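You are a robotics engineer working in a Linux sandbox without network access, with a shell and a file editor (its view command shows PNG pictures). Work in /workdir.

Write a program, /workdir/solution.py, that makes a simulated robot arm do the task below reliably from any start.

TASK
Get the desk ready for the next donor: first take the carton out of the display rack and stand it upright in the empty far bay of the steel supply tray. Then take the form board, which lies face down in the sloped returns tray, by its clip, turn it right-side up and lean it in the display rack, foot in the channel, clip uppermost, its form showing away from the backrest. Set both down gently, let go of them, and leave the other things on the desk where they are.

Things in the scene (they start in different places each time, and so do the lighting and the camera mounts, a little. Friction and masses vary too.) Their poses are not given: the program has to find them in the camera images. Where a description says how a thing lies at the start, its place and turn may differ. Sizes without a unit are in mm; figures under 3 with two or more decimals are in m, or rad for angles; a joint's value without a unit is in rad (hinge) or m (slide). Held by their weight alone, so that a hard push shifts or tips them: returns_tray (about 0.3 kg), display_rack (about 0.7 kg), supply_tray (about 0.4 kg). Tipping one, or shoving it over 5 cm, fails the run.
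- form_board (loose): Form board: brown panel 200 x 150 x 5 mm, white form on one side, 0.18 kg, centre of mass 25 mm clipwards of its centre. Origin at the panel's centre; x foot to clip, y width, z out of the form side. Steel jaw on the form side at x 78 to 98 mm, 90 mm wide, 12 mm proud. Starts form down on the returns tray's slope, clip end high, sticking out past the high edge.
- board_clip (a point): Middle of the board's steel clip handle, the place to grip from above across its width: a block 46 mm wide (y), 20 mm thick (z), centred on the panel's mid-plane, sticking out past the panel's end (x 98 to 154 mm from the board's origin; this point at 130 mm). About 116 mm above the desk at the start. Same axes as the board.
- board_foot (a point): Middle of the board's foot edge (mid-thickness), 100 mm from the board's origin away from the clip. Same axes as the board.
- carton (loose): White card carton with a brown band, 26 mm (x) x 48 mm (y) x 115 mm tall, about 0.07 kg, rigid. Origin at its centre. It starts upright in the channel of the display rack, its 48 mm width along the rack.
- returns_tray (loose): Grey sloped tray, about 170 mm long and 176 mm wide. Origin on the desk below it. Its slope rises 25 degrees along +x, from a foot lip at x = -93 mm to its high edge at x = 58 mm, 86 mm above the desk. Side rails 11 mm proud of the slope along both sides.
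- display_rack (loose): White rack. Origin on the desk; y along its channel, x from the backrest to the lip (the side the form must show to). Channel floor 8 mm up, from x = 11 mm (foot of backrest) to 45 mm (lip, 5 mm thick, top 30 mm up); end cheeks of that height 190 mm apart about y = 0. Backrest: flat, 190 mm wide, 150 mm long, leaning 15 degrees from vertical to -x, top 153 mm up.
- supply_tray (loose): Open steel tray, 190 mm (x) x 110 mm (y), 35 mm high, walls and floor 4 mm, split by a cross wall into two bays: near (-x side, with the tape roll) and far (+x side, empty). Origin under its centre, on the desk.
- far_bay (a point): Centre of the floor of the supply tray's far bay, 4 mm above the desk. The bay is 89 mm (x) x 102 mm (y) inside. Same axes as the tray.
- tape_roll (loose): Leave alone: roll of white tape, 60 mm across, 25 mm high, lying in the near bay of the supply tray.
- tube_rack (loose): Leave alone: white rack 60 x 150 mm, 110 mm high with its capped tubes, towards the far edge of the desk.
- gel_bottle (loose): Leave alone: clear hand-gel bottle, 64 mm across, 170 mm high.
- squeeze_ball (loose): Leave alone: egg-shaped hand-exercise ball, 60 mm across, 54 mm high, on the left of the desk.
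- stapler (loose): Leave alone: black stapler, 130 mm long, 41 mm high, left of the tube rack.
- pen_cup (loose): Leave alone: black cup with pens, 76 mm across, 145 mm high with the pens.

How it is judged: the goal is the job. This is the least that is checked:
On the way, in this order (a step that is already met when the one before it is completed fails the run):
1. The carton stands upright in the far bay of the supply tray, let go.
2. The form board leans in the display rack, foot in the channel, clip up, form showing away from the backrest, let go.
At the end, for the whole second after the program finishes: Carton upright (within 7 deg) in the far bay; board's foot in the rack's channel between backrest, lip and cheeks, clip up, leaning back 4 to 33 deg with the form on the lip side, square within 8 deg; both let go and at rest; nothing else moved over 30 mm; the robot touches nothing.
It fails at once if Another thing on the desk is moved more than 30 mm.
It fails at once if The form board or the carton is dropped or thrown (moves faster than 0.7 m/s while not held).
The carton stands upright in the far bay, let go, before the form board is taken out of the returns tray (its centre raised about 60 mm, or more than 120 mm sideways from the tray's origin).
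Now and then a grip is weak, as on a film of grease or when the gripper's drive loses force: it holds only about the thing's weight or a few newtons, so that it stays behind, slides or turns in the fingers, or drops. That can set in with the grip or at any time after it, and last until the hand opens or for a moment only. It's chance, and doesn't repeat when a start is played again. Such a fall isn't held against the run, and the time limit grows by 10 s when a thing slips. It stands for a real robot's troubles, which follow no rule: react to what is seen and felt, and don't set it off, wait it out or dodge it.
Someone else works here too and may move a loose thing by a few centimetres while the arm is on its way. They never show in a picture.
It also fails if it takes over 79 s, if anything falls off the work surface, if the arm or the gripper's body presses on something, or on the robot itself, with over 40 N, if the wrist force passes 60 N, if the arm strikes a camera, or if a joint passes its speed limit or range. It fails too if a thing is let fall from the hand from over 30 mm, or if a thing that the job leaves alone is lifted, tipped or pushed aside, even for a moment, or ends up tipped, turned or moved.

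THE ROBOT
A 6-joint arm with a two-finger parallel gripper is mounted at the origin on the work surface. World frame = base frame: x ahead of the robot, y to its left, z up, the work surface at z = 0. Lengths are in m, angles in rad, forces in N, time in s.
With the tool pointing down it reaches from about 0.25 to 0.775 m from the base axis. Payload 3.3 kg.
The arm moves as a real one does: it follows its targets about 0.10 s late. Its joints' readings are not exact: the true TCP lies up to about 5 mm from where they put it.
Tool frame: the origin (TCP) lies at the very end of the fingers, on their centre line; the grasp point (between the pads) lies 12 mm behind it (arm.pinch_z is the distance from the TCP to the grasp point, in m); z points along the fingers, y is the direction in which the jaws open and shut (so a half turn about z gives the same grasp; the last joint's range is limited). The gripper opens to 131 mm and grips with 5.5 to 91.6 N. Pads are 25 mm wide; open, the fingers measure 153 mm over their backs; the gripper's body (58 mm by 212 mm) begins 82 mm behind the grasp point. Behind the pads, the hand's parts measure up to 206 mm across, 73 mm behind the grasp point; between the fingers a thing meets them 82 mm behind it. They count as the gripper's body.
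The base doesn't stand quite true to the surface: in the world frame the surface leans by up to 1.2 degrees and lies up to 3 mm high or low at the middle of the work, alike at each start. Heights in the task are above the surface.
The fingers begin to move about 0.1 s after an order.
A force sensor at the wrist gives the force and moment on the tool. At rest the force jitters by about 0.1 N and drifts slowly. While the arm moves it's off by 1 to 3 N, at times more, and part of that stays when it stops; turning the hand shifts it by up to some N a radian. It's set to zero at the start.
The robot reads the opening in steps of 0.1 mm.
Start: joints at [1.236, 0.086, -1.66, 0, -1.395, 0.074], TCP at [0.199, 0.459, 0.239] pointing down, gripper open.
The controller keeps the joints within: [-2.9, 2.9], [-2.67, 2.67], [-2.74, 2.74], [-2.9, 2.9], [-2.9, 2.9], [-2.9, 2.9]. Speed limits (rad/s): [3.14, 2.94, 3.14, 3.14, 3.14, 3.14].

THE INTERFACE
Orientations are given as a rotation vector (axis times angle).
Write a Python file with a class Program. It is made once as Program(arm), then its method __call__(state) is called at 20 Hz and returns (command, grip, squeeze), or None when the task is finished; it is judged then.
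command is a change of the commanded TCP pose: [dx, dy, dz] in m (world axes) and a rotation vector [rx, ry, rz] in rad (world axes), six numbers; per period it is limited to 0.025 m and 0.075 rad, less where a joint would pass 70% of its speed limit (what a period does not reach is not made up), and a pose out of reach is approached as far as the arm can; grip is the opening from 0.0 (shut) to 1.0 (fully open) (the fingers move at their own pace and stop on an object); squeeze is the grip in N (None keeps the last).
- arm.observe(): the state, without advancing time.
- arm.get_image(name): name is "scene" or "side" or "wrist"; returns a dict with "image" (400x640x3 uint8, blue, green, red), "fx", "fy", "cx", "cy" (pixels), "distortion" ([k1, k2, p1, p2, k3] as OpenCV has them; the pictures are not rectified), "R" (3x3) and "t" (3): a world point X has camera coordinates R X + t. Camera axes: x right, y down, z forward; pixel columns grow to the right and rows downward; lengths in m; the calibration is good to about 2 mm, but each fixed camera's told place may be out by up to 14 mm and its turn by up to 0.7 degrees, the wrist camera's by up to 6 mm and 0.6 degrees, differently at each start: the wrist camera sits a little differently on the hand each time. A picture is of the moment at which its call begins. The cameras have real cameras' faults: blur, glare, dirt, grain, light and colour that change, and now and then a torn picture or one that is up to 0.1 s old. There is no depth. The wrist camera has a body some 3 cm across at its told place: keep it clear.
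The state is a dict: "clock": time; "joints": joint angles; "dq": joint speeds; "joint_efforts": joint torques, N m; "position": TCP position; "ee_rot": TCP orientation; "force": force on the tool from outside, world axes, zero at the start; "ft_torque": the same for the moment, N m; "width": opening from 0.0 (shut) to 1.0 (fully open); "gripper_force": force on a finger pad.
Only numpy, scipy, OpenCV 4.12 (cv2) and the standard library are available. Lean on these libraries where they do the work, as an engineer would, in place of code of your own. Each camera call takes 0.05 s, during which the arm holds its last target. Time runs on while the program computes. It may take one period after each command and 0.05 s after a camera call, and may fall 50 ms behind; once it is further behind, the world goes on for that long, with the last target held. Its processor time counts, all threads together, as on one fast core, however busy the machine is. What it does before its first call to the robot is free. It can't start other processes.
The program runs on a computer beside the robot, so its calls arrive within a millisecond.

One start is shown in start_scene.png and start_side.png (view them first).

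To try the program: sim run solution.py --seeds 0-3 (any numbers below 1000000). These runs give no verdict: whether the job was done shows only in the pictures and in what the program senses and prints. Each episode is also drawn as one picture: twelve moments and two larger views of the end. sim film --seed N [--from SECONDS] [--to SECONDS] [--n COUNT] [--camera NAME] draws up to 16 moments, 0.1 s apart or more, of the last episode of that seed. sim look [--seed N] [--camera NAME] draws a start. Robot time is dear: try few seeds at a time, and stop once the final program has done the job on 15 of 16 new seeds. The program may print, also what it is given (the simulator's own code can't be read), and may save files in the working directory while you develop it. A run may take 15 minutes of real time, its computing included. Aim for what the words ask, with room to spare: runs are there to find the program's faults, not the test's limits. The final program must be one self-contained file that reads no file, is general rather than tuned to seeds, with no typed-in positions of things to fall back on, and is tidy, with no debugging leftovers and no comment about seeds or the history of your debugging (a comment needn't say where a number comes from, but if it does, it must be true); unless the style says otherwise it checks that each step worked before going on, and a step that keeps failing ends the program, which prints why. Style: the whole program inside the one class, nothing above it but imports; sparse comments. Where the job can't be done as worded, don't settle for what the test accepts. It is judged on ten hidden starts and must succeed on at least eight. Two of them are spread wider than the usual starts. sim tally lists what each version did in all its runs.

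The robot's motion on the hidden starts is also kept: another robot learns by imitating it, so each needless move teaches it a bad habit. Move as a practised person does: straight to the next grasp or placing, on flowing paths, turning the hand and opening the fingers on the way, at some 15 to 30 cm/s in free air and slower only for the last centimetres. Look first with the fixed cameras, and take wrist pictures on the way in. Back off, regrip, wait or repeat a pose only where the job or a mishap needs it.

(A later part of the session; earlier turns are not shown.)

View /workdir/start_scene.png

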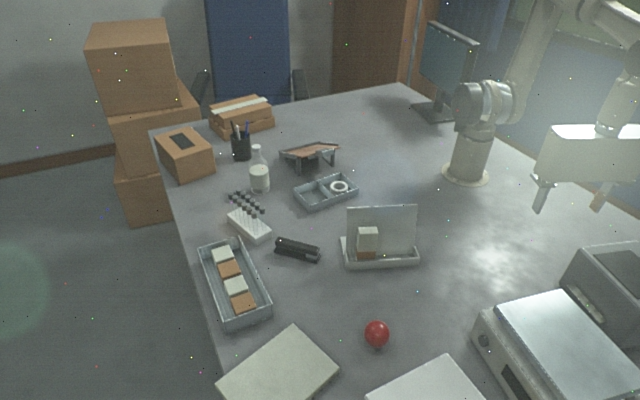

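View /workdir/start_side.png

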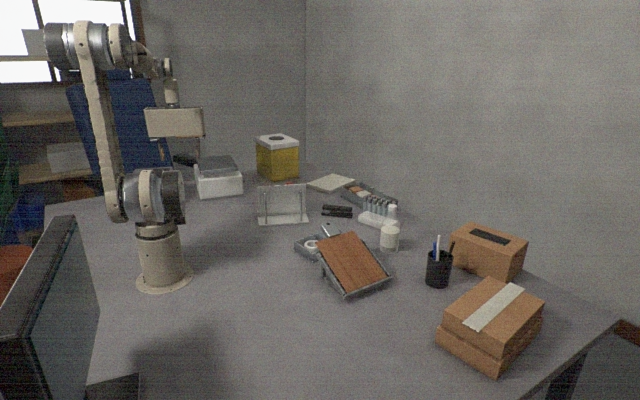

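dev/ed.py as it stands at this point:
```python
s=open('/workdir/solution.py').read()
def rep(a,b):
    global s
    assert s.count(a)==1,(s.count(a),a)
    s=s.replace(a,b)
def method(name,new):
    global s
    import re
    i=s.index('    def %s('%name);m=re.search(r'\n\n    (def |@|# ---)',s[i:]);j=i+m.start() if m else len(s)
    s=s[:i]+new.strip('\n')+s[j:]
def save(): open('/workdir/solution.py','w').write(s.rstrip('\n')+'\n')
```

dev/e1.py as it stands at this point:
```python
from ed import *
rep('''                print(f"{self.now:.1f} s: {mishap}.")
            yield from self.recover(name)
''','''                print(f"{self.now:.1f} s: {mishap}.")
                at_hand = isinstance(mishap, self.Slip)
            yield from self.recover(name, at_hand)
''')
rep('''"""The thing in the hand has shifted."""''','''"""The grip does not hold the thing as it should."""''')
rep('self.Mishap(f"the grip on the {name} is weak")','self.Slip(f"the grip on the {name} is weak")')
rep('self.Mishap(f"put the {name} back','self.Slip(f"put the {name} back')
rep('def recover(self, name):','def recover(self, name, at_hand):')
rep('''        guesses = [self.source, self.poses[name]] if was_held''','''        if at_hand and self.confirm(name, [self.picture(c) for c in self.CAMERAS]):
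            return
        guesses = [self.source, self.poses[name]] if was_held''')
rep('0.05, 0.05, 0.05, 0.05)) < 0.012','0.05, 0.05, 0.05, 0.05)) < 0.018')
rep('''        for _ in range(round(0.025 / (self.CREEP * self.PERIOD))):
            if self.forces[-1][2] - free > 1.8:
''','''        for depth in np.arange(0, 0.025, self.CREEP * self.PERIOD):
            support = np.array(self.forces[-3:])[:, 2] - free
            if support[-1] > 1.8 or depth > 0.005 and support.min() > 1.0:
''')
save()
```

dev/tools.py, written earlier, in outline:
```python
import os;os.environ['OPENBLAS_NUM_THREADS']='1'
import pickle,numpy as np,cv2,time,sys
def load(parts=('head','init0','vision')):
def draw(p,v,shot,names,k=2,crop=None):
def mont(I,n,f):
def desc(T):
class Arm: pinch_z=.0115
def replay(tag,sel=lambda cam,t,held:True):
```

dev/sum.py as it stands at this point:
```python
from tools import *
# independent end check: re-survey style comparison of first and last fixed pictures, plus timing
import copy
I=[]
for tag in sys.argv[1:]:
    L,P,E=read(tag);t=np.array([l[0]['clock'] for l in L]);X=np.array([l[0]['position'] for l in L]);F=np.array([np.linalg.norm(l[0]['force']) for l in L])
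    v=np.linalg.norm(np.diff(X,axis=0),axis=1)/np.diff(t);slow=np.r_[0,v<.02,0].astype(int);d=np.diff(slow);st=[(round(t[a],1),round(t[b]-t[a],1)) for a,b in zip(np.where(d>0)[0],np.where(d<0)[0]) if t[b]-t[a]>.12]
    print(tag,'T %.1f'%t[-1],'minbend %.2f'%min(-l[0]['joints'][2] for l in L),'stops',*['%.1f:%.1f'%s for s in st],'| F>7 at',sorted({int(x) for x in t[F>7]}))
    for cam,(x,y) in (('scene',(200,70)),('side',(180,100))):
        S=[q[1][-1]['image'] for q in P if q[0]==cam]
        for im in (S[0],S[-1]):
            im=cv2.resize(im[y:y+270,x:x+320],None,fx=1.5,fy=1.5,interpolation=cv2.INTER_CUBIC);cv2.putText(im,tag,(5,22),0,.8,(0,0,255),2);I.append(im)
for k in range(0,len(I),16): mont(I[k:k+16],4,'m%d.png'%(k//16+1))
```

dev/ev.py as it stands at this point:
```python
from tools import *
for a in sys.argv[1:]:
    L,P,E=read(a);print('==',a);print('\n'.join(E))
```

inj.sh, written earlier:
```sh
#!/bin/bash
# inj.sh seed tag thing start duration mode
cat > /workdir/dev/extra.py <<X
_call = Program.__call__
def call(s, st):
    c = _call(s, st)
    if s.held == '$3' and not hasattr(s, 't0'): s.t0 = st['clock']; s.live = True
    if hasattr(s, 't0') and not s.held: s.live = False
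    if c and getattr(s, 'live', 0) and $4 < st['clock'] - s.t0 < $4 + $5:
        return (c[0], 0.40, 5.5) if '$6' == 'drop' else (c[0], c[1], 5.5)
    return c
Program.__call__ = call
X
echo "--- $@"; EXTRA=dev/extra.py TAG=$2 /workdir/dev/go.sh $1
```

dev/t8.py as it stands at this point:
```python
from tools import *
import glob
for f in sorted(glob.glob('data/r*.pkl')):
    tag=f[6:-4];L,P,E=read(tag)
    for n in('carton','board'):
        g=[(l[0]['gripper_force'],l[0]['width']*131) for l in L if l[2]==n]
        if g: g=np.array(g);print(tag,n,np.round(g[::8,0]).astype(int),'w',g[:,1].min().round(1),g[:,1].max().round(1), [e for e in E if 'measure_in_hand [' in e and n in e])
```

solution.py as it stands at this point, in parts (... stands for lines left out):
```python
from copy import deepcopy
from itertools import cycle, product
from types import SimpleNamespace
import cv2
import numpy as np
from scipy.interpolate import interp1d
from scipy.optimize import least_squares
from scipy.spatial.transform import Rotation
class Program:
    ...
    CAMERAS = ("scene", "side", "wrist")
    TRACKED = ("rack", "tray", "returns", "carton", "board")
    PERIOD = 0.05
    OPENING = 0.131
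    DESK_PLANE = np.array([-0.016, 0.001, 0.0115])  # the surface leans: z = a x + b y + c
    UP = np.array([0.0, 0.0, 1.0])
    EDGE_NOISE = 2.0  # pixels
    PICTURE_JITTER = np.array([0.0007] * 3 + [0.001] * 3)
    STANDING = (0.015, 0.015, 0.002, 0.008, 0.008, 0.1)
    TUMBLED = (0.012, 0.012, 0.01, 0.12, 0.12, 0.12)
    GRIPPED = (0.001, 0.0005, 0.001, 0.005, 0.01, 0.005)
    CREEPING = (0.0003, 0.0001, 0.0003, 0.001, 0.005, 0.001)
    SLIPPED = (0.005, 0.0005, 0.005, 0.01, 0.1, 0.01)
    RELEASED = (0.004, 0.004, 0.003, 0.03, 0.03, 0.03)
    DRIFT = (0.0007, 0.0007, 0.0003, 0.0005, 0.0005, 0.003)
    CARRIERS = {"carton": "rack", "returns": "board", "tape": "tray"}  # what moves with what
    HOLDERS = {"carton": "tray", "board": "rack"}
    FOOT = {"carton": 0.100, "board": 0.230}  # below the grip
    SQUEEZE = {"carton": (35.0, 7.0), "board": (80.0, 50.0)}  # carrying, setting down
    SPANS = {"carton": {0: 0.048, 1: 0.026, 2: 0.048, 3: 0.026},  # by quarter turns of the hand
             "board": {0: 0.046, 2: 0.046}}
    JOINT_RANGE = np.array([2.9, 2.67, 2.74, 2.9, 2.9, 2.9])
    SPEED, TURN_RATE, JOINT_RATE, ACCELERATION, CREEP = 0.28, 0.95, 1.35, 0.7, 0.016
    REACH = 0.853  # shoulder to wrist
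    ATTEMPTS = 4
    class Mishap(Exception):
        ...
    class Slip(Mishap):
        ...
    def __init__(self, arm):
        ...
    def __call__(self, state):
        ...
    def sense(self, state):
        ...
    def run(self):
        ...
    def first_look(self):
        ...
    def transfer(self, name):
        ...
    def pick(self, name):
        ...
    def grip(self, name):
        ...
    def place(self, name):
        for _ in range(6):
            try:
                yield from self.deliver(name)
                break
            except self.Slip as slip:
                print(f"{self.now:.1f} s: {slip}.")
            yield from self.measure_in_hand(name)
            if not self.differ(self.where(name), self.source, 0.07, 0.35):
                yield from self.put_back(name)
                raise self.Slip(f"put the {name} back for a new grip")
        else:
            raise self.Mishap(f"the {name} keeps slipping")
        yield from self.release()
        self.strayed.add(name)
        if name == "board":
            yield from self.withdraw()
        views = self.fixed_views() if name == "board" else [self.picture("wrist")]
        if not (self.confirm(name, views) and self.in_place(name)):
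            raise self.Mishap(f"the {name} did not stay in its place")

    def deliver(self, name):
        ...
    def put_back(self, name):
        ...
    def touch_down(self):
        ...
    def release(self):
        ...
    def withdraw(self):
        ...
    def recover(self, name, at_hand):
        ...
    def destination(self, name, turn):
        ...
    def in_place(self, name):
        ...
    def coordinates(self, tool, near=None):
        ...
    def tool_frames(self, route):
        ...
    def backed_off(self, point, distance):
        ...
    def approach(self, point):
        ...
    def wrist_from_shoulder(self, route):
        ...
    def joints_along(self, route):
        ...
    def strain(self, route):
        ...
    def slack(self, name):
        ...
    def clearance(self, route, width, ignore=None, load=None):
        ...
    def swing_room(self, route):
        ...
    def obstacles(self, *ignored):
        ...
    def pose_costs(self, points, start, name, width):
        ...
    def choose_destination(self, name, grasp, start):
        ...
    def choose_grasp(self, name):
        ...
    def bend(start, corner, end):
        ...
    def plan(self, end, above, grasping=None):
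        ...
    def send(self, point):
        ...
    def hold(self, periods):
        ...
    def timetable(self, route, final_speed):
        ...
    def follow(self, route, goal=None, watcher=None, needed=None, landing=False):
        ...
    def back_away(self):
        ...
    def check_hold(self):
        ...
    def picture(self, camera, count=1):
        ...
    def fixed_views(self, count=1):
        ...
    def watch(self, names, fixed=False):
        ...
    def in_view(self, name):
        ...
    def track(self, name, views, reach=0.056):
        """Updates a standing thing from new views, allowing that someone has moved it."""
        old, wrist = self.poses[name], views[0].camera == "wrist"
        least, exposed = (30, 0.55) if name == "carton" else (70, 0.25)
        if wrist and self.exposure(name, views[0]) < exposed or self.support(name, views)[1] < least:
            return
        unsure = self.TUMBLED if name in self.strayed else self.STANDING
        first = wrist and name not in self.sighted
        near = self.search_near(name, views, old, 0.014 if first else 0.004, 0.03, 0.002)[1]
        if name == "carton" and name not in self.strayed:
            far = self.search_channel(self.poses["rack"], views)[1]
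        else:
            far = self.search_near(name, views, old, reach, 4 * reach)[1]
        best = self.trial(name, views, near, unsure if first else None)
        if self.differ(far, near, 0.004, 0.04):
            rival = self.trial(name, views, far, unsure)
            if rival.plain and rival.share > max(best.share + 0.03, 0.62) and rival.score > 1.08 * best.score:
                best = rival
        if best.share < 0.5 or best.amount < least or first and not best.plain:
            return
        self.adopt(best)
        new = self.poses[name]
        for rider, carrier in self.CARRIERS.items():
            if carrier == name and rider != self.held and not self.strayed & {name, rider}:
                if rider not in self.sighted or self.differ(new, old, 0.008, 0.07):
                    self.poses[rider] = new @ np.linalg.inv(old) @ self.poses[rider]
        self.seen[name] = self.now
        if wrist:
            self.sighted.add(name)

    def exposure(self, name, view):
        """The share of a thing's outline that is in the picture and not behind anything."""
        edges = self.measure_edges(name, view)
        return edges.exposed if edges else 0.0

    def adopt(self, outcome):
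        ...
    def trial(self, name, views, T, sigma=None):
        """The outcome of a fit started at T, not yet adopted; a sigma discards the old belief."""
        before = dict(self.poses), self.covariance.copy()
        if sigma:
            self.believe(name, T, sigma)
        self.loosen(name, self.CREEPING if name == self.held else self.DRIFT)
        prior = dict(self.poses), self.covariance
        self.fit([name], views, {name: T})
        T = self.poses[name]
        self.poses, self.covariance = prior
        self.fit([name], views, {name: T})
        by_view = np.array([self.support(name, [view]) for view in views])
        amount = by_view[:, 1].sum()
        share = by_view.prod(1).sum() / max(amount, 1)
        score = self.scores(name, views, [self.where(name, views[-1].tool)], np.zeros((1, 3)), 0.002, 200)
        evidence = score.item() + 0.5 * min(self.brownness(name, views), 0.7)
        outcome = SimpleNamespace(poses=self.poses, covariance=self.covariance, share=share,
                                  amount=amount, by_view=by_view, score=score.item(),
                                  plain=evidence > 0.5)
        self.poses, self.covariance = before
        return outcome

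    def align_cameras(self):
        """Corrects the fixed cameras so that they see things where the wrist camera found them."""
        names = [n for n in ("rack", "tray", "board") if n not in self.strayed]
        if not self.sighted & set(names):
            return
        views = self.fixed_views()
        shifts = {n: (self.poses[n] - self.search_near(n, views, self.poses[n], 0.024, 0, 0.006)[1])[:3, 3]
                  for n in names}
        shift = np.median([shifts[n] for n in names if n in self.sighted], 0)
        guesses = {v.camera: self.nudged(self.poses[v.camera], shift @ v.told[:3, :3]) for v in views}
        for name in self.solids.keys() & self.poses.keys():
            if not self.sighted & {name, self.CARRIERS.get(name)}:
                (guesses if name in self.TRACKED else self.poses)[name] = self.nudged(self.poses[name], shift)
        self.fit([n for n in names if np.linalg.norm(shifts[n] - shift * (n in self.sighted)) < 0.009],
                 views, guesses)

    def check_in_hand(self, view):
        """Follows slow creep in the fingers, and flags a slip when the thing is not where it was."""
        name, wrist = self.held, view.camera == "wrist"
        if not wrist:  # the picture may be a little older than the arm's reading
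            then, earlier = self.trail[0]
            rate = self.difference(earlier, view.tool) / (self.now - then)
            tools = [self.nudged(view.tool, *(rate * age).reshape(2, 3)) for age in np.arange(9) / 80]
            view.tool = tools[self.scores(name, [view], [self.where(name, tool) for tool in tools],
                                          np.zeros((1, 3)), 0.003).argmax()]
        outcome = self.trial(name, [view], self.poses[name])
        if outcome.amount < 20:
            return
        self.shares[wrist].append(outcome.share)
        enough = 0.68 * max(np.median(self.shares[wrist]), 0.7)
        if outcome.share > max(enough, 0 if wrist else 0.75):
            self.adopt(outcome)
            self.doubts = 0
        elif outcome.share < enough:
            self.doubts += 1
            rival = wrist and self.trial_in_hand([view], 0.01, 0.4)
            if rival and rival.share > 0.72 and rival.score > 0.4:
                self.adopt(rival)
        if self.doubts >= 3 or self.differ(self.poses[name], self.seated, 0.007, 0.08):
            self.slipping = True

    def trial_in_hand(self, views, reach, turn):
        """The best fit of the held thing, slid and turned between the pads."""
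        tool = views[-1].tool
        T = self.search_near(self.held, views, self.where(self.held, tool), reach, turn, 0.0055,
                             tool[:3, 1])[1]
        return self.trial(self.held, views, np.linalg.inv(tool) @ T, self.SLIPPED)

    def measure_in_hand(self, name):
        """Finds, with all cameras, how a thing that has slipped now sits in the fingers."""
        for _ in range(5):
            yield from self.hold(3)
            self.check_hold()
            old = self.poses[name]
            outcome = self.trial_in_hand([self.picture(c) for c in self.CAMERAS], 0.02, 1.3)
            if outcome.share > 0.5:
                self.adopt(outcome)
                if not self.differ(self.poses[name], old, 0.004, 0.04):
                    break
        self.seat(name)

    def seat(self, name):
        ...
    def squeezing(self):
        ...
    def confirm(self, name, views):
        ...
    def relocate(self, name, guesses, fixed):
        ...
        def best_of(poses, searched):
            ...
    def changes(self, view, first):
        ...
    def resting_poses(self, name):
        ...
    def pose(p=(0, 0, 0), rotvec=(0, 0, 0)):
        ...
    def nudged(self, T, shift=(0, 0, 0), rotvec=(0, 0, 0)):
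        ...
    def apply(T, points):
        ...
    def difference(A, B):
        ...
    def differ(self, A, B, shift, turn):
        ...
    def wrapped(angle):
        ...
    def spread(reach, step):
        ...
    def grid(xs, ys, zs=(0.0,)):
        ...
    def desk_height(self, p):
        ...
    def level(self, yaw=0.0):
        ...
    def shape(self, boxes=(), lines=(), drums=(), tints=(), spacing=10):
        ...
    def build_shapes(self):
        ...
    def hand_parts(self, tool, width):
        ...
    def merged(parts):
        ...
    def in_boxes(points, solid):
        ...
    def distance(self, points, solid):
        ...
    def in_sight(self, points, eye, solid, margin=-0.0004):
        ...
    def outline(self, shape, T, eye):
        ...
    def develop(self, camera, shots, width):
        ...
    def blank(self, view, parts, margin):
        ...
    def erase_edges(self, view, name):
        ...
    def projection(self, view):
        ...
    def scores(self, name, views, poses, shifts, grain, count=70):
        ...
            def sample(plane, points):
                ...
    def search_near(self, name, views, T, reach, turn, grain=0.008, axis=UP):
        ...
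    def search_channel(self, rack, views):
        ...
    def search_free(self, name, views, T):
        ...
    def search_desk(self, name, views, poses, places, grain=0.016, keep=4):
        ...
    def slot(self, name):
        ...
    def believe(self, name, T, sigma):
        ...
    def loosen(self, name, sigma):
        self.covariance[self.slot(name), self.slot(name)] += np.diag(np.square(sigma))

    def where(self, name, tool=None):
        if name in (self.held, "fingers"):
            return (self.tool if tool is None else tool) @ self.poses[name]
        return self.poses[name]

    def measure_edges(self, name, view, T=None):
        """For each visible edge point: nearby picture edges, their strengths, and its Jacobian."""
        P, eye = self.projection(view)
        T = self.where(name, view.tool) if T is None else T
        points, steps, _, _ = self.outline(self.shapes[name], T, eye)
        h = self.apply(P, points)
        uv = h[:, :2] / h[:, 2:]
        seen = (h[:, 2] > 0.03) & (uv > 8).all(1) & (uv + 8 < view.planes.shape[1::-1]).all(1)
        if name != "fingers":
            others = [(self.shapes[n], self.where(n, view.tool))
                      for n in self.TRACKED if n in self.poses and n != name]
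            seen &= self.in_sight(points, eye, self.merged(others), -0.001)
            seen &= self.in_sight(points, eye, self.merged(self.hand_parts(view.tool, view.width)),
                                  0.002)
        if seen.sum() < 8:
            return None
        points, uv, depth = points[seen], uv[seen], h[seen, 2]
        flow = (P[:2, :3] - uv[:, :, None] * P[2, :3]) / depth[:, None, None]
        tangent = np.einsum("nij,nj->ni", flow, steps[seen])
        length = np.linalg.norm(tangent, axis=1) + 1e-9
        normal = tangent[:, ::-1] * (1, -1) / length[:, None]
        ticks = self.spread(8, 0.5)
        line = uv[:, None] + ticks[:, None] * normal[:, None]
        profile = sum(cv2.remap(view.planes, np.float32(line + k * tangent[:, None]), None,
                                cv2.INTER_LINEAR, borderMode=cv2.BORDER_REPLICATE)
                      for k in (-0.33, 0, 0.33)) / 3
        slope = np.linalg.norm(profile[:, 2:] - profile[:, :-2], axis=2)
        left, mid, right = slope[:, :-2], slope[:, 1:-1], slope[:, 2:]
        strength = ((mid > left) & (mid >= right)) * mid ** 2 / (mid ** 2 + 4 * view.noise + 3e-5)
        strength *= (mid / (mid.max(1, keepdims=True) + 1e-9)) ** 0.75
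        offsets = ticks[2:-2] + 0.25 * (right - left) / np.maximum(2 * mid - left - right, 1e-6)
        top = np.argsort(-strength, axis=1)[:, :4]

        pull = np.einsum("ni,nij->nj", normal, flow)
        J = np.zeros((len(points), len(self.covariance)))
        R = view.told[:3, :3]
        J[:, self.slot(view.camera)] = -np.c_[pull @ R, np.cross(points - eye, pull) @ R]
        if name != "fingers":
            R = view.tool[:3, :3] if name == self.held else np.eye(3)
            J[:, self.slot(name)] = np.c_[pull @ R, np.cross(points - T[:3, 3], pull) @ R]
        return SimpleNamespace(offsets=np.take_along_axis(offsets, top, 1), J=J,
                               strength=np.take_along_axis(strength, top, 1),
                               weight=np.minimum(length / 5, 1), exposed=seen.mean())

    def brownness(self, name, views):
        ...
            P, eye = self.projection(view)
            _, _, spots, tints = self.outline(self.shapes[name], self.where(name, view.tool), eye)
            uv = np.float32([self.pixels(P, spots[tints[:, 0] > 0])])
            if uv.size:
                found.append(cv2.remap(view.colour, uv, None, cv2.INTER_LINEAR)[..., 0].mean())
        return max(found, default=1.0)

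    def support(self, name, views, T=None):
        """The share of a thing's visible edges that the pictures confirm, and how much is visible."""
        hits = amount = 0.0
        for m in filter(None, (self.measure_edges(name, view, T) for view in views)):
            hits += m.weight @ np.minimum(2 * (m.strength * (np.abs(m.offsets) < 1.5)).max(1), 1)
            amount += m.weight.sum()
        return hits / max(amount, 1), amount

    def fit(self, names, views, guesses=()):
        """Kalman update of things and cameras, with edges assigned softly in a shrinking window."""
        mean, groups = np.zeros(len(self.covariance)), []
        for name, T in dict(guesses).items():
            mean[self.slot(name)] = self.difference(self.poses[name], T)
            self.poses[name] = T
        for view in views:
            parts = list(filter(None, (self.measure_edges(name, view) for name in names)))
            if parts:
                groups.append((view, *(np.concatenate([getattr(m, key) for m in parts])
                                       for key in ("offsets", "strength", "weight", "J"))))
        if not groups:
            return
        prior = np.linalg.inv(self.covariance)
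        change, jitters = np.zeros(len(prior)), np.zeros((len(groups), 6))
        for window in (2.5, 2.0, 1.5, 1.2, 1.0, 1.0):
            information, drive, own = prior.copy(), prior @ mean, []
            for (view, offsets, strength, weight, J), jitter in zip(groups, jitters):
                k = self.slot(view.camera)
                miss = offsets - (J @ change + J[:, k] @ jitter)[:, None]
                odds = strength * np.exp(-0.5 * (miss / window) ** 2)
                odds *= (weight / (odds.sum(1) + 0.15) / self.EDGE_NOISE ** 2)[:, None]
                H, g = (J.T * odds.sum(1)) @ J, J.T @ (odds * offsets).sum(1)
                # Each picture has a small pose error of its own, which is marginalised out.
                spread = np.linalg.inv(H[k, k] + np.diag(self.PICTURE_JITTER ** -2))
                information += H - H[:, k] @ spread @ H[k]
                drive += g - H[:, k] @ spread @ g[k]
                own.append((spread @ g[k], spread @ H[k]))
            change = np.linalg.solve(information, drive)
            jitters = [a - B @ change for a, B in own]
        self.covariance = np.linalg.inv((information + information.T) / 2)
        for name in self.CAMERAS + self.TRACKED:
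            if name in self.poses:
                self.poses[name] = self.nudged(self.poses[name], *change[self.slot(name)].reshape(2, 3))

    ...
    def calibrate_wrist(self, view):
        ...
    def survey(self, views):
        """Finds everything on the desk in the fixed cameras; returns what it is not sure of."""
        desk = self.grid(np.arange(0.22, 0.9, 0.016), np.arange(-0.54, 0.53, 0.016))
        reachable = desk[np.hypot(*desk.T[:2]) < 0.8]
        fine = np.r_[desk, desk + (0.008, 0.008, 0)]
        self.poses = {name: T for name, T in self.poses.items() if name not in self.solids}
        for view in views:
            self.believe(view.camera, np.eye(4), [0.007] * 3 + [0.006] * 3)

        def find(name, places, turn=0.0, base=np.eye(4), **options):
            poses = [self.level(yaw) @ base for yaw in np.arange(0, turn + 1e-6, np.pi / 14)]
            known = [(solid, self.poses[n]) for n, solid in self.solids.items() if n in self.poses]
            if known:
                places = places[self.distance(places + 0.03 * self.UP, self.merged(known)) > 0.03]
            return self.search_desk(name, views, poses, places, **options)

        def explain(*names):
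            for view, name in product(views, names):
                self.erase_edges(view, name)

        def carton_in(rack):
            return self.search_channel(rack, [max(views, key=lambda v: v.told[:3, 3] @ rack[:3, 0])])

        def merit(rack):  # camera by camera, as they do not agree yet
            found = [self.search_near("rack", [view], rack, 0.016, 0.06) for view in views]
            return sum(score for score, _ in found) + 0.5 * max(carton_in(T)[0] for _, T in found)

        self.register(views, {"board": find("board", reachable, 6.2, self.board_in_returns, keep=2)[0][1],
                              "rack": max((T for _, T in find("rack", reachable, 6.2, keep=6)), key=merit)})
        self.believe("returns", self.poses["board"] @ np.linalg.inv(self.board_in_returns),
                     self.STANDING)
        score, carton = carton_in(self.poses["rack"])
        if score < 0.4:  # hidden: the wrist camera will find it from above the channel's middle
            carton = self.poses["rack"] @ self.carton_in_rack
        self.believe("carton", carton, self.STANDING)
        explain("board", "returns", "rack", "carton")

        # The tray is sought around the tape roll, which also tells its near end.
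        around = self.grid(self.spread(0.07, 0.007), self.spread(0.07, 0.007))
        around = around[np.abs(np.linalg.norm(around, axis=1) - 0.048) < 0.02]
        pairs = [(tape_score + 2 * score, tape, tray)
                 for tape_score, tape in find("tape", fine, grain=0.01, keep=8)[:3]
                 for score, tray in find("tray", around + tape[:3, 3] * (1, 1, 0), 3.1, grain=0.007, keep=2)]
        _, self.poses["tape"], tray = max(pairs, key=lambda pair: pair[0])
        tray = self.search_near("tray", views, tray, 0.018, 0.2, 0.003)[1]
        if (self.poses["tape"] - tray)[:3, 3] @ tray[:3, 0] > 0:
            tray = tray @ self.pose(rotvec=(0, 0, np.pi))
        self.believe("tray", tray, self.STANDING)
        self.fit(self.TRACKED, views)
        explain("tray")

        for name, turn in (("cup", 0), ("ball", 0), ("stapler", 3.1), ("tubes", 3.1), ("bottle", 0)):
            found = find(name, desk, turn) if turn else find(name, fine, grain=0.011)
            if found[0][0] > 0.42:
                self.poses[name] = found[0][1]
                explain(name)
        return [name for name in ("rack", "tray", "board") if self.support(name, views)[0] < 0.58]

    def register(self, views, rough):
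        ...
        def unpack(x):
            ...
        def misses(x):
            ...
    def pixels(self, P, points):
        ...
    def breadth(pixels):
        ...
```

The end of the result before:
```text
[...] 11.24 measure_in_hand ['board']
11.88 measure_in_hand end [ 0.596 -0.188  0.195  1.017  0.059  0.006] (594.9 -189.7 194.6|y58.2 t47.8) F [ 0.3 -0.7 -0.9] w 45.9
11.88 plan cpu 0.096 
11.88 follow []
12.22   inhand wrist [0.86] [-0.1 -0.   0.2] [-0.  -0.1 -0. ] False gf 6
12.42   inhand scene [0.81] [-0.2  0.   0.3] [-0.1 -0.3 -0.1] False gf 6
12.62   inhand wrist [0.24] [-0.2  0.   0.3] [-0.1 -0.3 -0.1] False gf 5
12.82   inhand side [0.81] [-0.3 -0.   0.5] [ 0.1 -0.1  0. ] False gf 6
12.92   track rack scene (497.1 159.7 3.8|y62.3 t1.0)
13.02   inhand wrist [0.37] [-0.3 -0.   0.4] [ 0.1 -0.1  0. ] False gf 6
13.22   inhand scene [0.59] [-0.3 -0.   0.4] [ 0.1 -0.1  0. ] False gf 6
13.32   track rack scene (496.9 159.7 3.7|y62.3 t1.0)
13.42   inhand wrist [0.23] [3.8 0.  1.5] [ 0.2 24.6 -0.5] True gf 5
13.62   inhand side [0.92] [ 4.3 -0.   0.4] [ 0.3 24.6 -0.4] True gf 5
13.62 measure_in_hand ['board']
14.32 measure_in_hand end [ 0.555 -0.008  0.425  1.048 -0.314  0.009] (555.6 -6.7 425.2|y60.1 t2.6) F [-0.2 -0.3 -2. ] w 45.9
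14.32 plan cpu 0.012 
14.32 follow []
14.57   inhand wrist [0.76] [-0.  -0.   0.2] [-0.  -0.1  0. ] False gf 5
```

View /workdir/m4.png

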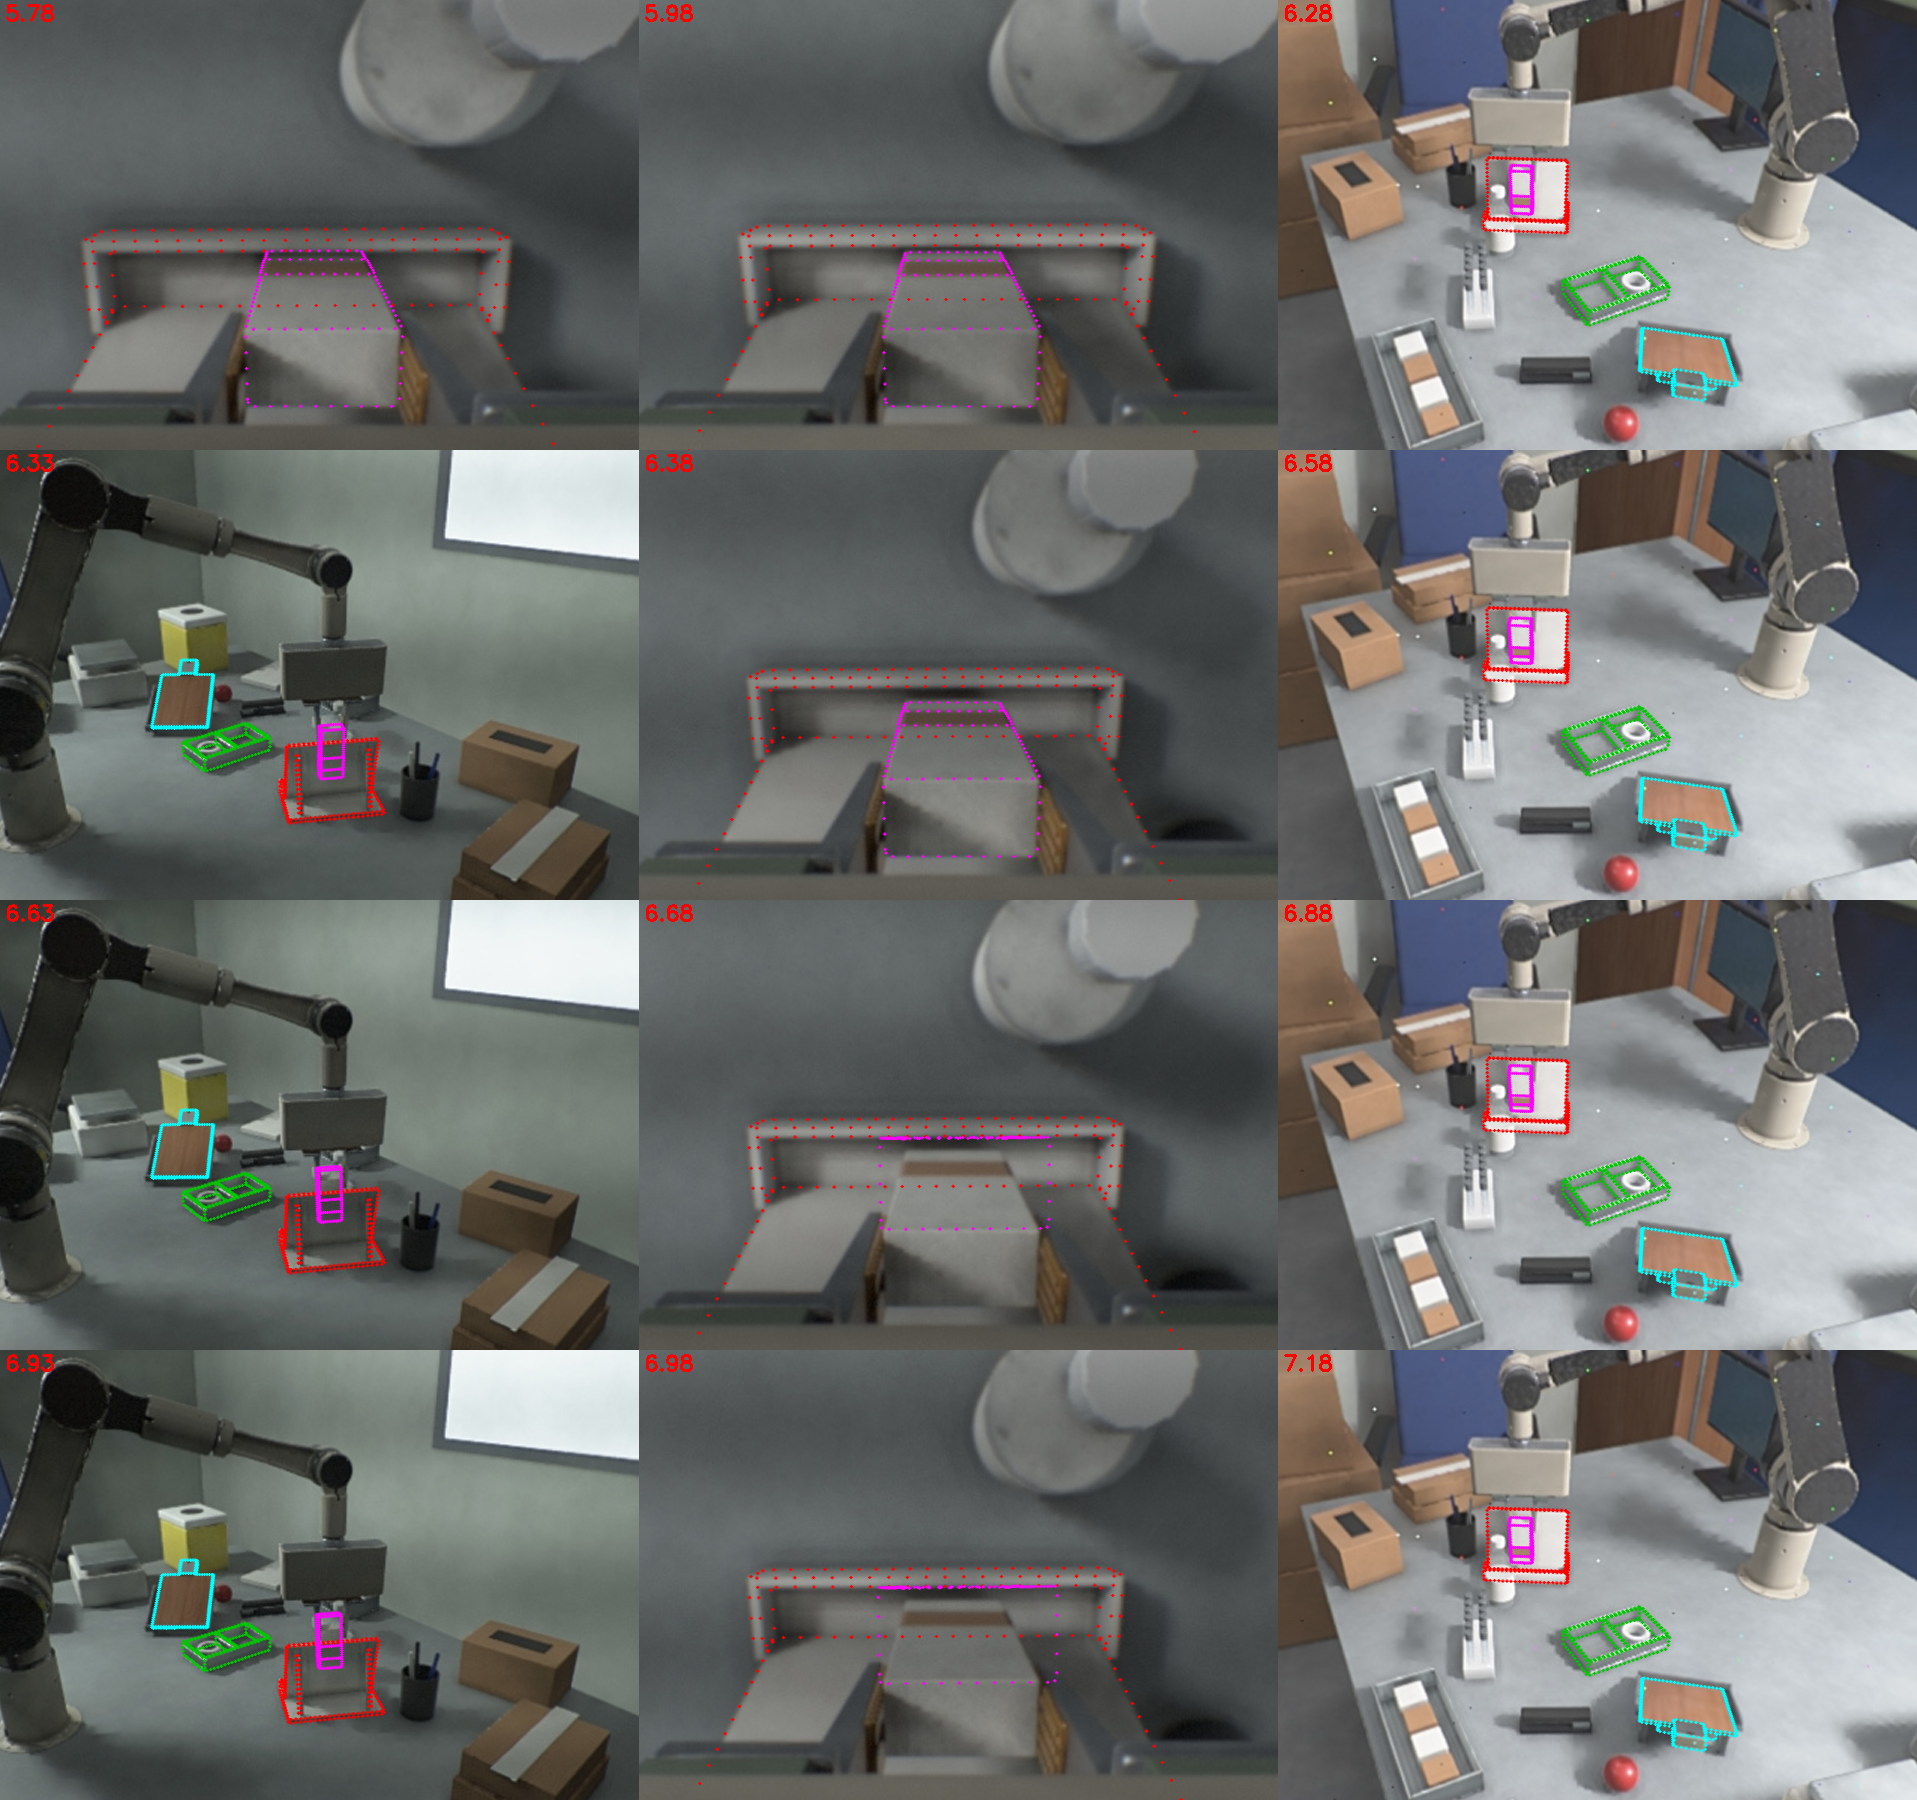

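```bash
cd /workdir/dev && cat > e1.py <<'E'
from ed import *
method('trial_in_hand','''
    def trial_in_hand(self, views, reach, turn):
        """The best fit of the held thing, slid and turned; None if that is clear of the pads."""
        name, tool = self.held, views[-1].tool
        T = self.search_near(name, views, self.where(name, tool), reach, turn, 0.0055, tool[:3, 1])[1]
        outcome = self.trial(name, views, np.linalg.inv(tool) @ T, self.SLIPPED)
        pinch = self.apply(np.linalg.inv(outcome.poses[name]), -self.arm.pinch_z * self.UP[None])
        return outcome if self.distance(pinch, self.shapes[name])[0] < 0.01 else None
''')
rep('''            old = self.poses[name]
            outcome = self.trial_in_hand([self.picture(c) for c in self.CAMERAS], 0.02, 1.3)
''','''            old, views = self.poses[name], [self.picture(camera) for camera in self.CAMERAS]
            outcome = self.trial(name, views, old, self.SLIPPED)
            for reach, turn in ((0.02, 0.0), (0.006, 1.3), (0.02, 1.3)):
                rival = outcome.share < 0.85 and self.trial_in_hand(views, reach, turn)
                if rival and rival.share + rival.score > outcome.share + outcome.score + 0.1:
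                    outcome = rival
''')
rep("self.source, 0.07, 0.35)","self.source, 0.1, 0.45)")
save()
E
python3 e1.py; cd ..; cat > dev/t12.py <<'E'
from tools import *
I=[]
for tag in sys.argv[1:]:
    L,P,E=read(tag)
    for t in [float(e.split()[0]) for e in E if 'measure_in_hand [' in e][:1 if tag=='12b' else 9]:
        R=[]
        for p,v,c in replay(tag,lambda cam,tt,h:t+.1<tt<t+.5 and h):
            R.append((v,c))
            if len(R)==3: break
        if len(R)<3: continue
        V={v.camera:v for v,c in R};p.picture=lambda c:V[c];p.hold=lambda n:iter(());p.span=0;old=p.poses[p.held];t0=time.process_time()
        list(p.measure_in_hand(p.held));d=p.difference(p.poses[p.held],old)
        print(tag,t,p.held,np.round(d[:3]*1e3),np.round(d[3:]*57),[np.round(p.support(p.held,[v])[0],2) for v in V.values()],round(time.process_time()-t0,2))
        for v,c in R[::2]:
            u=np.clip(p.pixels(p.projection(v)[0],p.where(p.held)[:3,3])-(60,30),0,(510,270)).astype(int)
            im=cv2.resize(draw(p,v,c,(p.held,),2,(*u,120,120) if v.camera!='wrist' else (180,80,300,300)),(300,300));cv2.putText(im,tag,(5,22),0,.8,(0,0,255),2);I.append(im)
mont(I,6,'m4.png')
E
python3 dev/t12.py 12b 11b 9a 9b 12a 6a 118 0a 1
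```

View /workdir/m4.png

```text
12b 6.13 carton [-0. -0.  1.] [-0.  0. -0.] [np.float64(0.9), np.float64(0.64), np.float64(0.8)] 0.17
11b 11.24 board [-1.  0.  0.] [-0. 18.  0.] [np.float64(0.9), np.float64(0.99), np.float64(0.9)] 0.2
11b 13.62 board [-0.  0.  0.] [-0.  1.  0.] [np.float64(0.97), np.float64(0.9), np.float64(0.75)] 0.04
9a 12.91 board [-0. -0.  4.] [ 0. 28. -0.] [np.float64(0.83), np.float64(0.95), np.float64(0.87)] 0.22
9a 14.29 board [-0.  0.  0.] [-0. -3. -0.] [np.float64(0.93), np.float64(0.97), np.float64(0.76)] 0.7
9a 16.2 board [ 3. -0. -1.] [ 0. 20.  0.] [np.float64(0.96), np.float64(0.98), np.float64(0.83)] 0.22
9b 12.9 board [-8. -0. -6.] [ 0. 28. -0.] [np.float64(0.92), np.float64(0.95), np.float64(0.85)] 0.24
12a 7.42 carton [  4.   0. -17.] [  0. -19.  -1.] [np.float64(0.22), np.float64(0.73), np.float64(0.93)] 0.35
6a 6.17 carton [ 24.  -0. -27.] [  0. -13.  -2.] [np.float64(0.56), np.float64(0.51), np.float64(0.67)] 0.37
6a 20.14 board [1. 0. 1.] [-0.  0.  0.] [np.float64(0.91), np.float64(0.99), np.float64(0.66)] 0.04
118 13.36 board [ 4. -0.  6.] [-0.  0.  0.] [np.float64(0.96), np.float64(0.99), np.float64(0.54)] 0.65
0a 11.74 board [ 0. -0. -1.] [ 0. 45. -0.] [np.float64(0.99), np.float64(0.97), np.float64(0.84)] 0.21
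1 14.09 board [  7.   0. -13.] [1. 1. 0.] [np.float64(0.88), np.float64(0.89), np.float64(0.65)] 0.34
```

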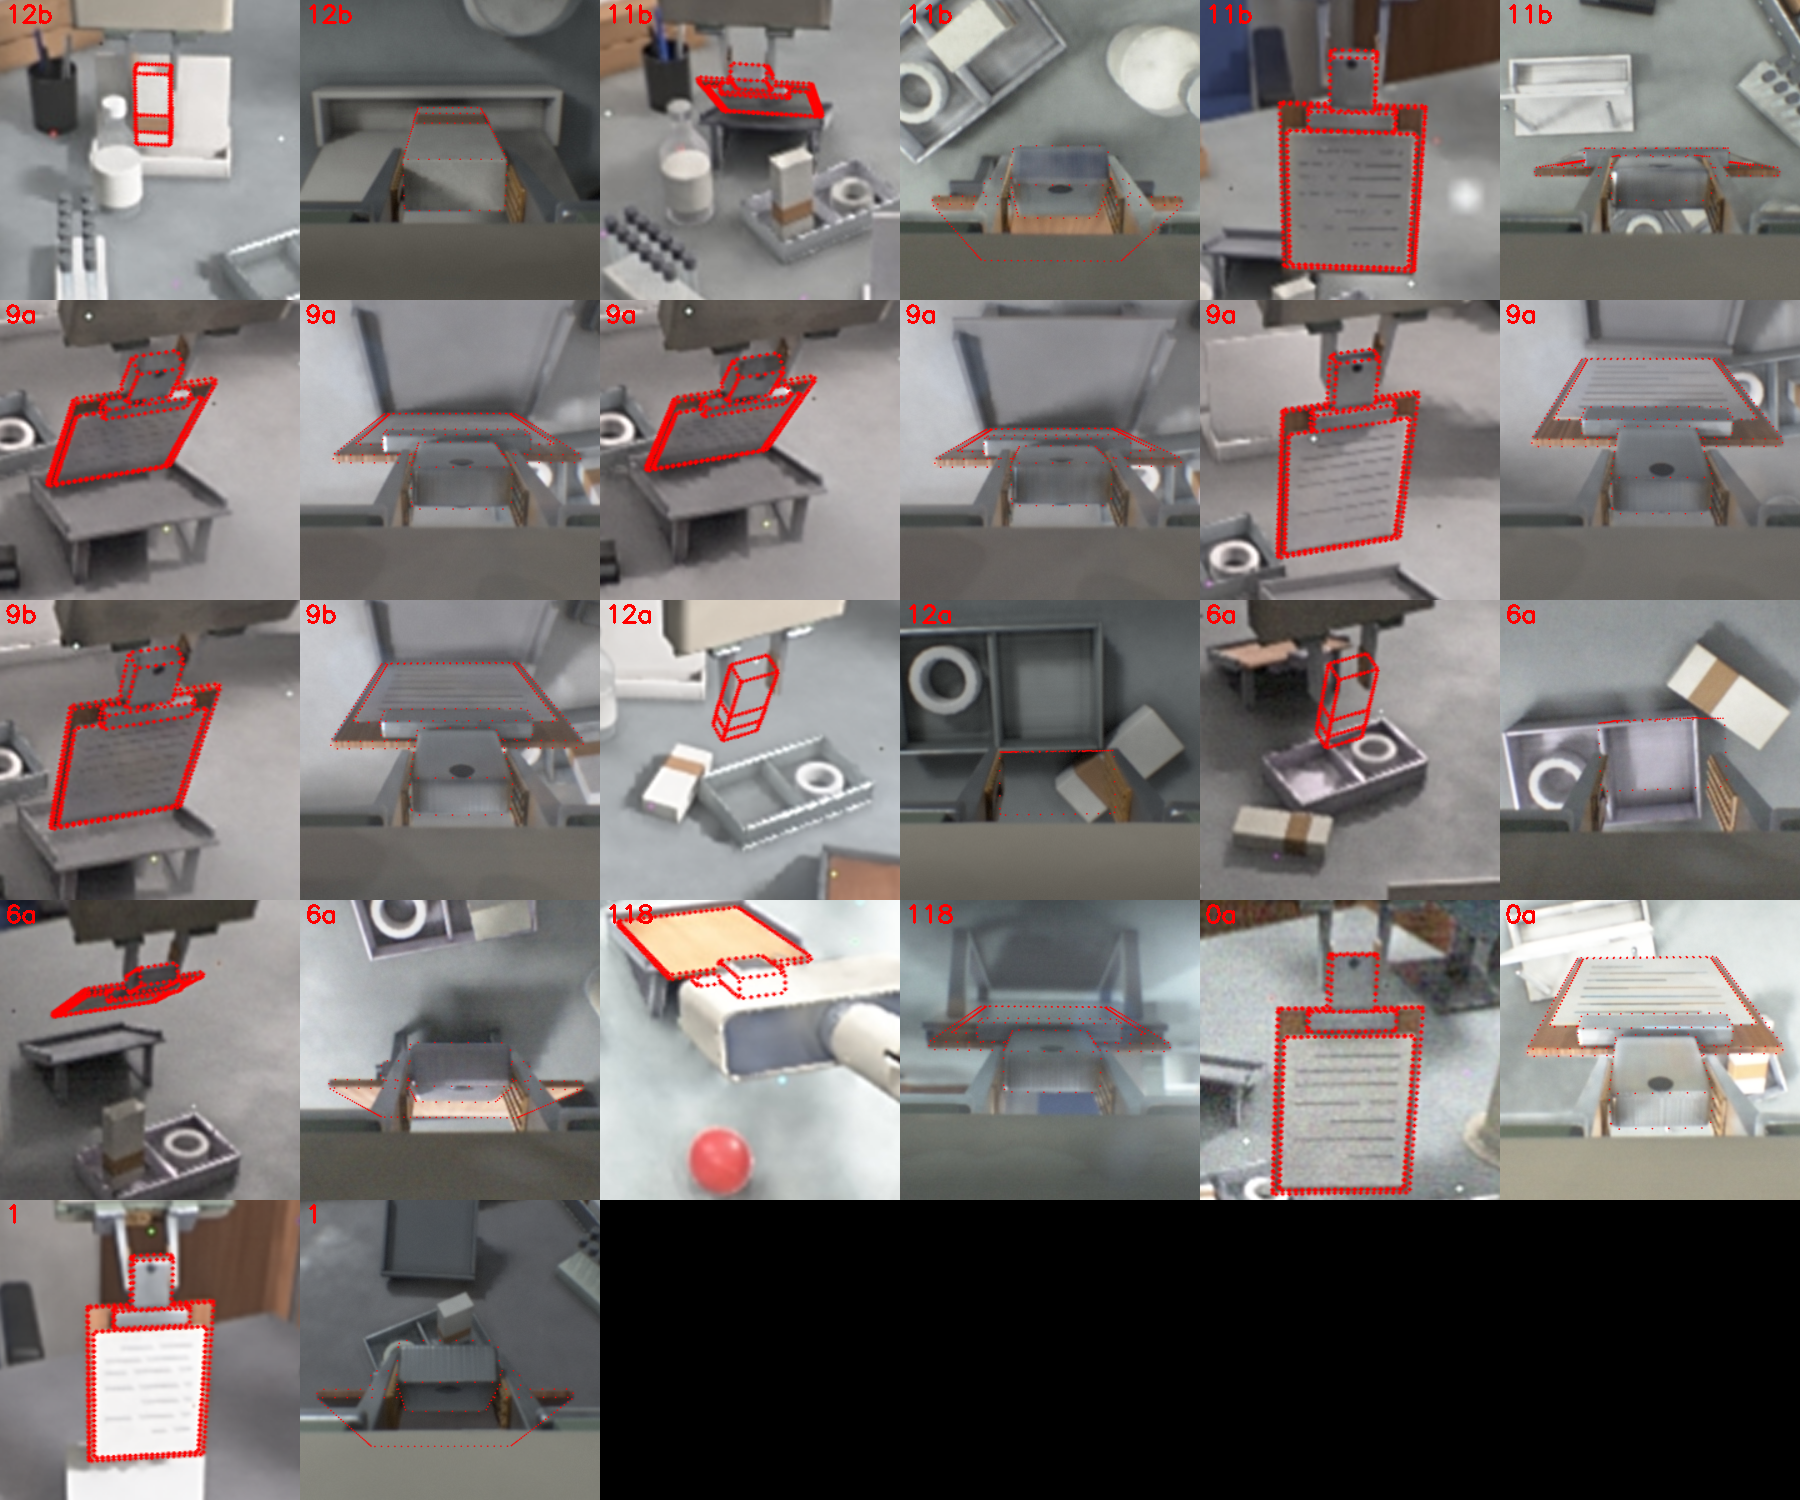

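```bash
cd /workdir/dev && cat > e1.py <<'E'
from ed import *
rep('''            if rival.plain and rival.share > max(best.share + 0.03, 0.62) and rival.score > 1.08 * best.score:
''','''            if (rival.plain and rival.share > max(best.share + 0.03, 0.62)
                    and rival.score > 1.08 * best.score):
''')
rep('''        score = self.scores(name, views, [self.where(name, views[-1].tool)], np.zeros((1, 3)), 0.002, 200)
        evidence = score.item() + 0.5''','''        T = self.where(name, views[-1].tool)
        score = self.scores(name, views, [T], np.zeros((1, 3)), 0.002, 200).item()
        evidence = score + 0.5''')
rep('''score=score.item(),
                                  plain=''','''score=score, plain=''')
rep('''        shifts = {n: (self.poses[n] - self.search_near(n, views, self.poses[n], 0.024, 0, 0.006)[1])[:3, 3]
                  for n in names}
''','''        found = {n: self.search_near(n, views, self.poses[n], 0.024, 0, 0.006)[1] for n in names}
        shifts = {n: (self.poses[n] - found[n])[:3, 3] for n in names}
''')
rep('''                (guesses if name in self.TRACKED else self.poses)[name] = self.nudged(self.poses[name], shift)
''','''                store = guesses if name in self.TRACKED else self.poses
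                store[name] = self.nudged(self.poses[name], shift)
''')
rep('''        self.register(views, {"board": find("board", reachable, 6.2, self.board_in_returns, keep=2)[0][1],
                              "rack": max((T for _, T in find("rack", reachable, 6.2, keep=6)), key=merit)})
''','''        board = find("board", reachable, 6.2, self.board_in_returns, keep=2)[0][1]
        rack = max((T for _, T in find("rack", reachable, 6.2, keep=6)), key=merit)
        self.register(views, {"board": board, "rack": rack})
''')
rep('''(1, 1, 0), 3.1, grain=0.007, keep=2)]''','''(1, 1, 0), 3.1,
                                         grain=0.007, keep=2)]''')
rep('def measure_edges(self, name, view, T=None):','def measure_edges(self, name, view):')
rep('T = self.where(name, view.tool) if T is None else T','T = self.where(name, view.tool)')
rep('def support(self, name, views, T=None):','def support(self, name, views):')
rep('self.measure_edges(name, view, T)','self.measure_edges(name, view)')
save()
E
python3 e1.py; cd ..; grep -n "support(" solution.py; python3 -m pyflakes solution.py
python3 - <<'E'
import re
s=open('/workdir/solution.py').read()
for n in set(re.findall(r'def (\w+)',s))|set(re.findall(r'\b[A-Z_]{4,}\b',s))|set(re.findall(r'self\.(\w+)',s)):
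    if len(re.findall(r'\b'+n+r'\b',s))<2: print('unused',n)
import sys,glob;sys.path.insert(0,'dev')
from tools import *
for f in sorted(glob.glob('data/r*.pkl')):
    last={}
    for e in read(f[6:-4])[2]:
        m=re.search(r'track (\w+) \w+ \((\S+) (\S+) ',e)
        if m:
            p=np.array([float(m[2]),float(m[3])])
            if m[1] in last and np.linalg.norm(p-last[m[1]])>12: print(f,e,p-last[m[1]])
            last[m[1]]=p
E
dev/inj.sh 13 b carton 0.1 99 weak; python3 dev/sum.py 13b;python3 dev/ev.py 13b | awk '$1>5.4 && $1<11' | grep -v 'track tray'
```

```text
559:        if wrist and self.exposure(name, views[0]) < exposed or self.support(name, views)[1] < least:
605:        by_view = np.array([self.support(name, [view]) for view in views])
1177:    def support(self, name, views):
1287:        return [name for name in ("rack", "tray", "board") if self.support(name, views)[0] < 0.58]
unused __init__
unused __call__
data/r0b.pkl 17.64   track board wrist (225.5 191.8 21.1|y112.9 t86.8) [-233.   412.7]
data/r12a.pkl 11.50   track carton wrist (627.6 3.1 10.2|y41.5 t90.1) [ 66.8 258.1]
data/r6a.pkl 10.24   track carton wrist (646.1 -23.7 14.5|y-37.8 t93.2) [ 120.2 -388.5]
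data/r8.pkl 6.75   track tray wrist (611.5 -114.5 0.3|y5.5 t1.2) [-12.7  -5.1]
--- 13 b carton 0.1 99 weak
seed 13: ran (21.07 s, 0.78 s of it while the program computed)
  peaks (forces smoothed over 0.04 s; joint_speed as a share of its limit): {'wrist_N': 12.77, 'joint_speed': 0.36}
  printed:
    5.8 s: the carton is slipping in the fingers.
    6.9 s: put the carton back for a new grip.
    Done: the carton stands in the far bay and the board leans in the rack.
seed 13 drawn, picture: /workdir/pics/film_72_13.png
13b T 19.6 minbend 0.69 stops 0.0:1.2 4.9:0.8 5.9:0.4 6.7:0.7 7.5:0.5 10.1:0.5 13.3:0.7 17.8:0.4 18.3:0.4 | F>7 at [10, 18]
5.42 grip end [ 0.448 -0.297  0.113  1.034  0.     0.01 ] (447.9 -297.2 113.0|y59.3 t0.5) F [0.5 0.1 0.5] w 47.7
5.42 plan cpu 0.008 
5.42 follow ['tray']
5.53   inhand wrist [0.82] [-0.5  0.1  0.2] [-0.1 -0.4  0. ] False gf 35
5.72   inhand wrist [0.7] [-0.7  0.1  0.3] [-0.1 -0.2  0. ] True gf 5
5.83 measure_in_hand ['carton']
6.08 measure_in_hand end [ 0.448 -0.297  0.139  1.034 -0.     0.01 ] (447.8 -298.3 139.2|y59.4 t0.4) F [-0.4  0.8 -0.7] w 48.0
6.08 put_back ['carton']
6.08 follow []
6.72 follow end [ 0.448 -0.296  0.116  1.034  0.     0.01 ] (446.9 -297.8 116.7|y59.2 t0.5) F [-0.1 -0.7 -1.2] w 48.0
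6.72 release []
6.92 release end [ 0.448 -0.296  0.116  1.034  0.     0.01 ] None F [-0.3  0.3 -0. ] w 62.4
6.92 put_back end [ 0.448 -0.296  0.116  1.034  0.     0.01 ] None F [-0.3  0.3 -0. ] w 62.4
6.92 recover ['carton']
6.97 release []
7.03 release end [ 4.480e-01 -2.960e-01  1.160e-01  1.033e+00 -1.000e-03  1.000e-02] None F [ 0.2  0.1 -0. ] w 75.9
7.17 confirm cpu 0.036 True carton(447.4 -296.6 113.7|y60.1 t0.8)
7.17 recover end [ 4.480e-01 -2.960e-01  1.160e-01  1.033e+00 -1.000e-03  1.000e-02] None F [0.1 0.3 0.2] w 77.9
7.17 in_place cpu 0.000 False carton(447.4 -296.6 113.7|y60.1 t0.8)
7.17 choose_grasp cpu 0.031  carton(447.4 -296.6 113.7|y60.1 t0.8)
7.17 follow ['carton']
7.53 follow end [ 0.447 -0.297  0.114  1.05   0.014  0.002] None F [0.4 0.1 0.7] w 93.5
7.53 grip ['carton']
7.67 align_cameras cpu 0.059 
7.97 grip end [ 0.447 -0.297  0.114  1.05   0.014  0.002] (447.2 -296.4 113.7|y60.1 t0.8) F [ 0.3  0.2 -0.5] w 47.7
7.97 plan cpu 0.008 
7.97 follow ['tray']
8.07   inhand wrist [0.77] [0.1 0.1 0.2] [-0.  -0.4  0. ] False gf 35
8.28   inhand wrist [0.94] [0.1 0.1 0.2] [-0.  -0.5  0. ] False gf 35
8.47   inhand wrist [0.72] [-0.1  0.1  0.1] [ 0.  -0.   0.1] False gf 35
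8.68   inhand wrist [0.76] [-0.4  0.1  0.2] [0.  0.2 0. ] False gf 35
8.88   inhand wrist [0.74] [-0.5  0.1  0.2] [-0.   0.3  0.1] False gf 35
9.07   inhand wrist [0.72] [-0.3  0.   0.3] [-0.   0.1  0.1] False gf 35
9.28   inhand wrist [0.7] [-0.2 -0.1  0.2] [-0.   0.   0.1] False gf 35
9.47   inhand wrist [0.73] [-0.1 -0.1 -0. ] [ 0.  -0.   0.1] False gf 35
9.68   inhand wrist [0.85] [ 0.  -0.2 -0.1] [0.  0.1 0.1] False gf 35
10.07 follow end [ 0.598 -0.135  0.104  1.501 -0.009  0.023] (598.4 -133.5 107.3|y86.2 t1.4) F [-1.1  1.2 15.6] w 47.9
10.07 touch_down []
10.12 touch_down end [ 0.599 -0.133  0.107  1.506 -0.009  0.023] (598.3 -134.0 106.9|y86.2 t1.4) F [-1.1  0.8 14.3] w 47.9
10.12 release []
10.32 release end [ 0.599 -0.133  0.107  1.506 -0.009  0.023] None F [ 0.5 -0.1  1. ] w 62.4
10.32 confirm cpu 0.023 True carton(597.2 -129.4 107.4|y86.7 t1.8)
10.32 in_place cpu 0.000 True carton(597.2 -129.4 107.4|y86.7 t1.8)
10.32 choose_grasp cpu 0.038  board(548.1 283.4 120.4|y58.1 t65.6)
10.32 plan cpu 0.008 
10.32 follow ['board']
```

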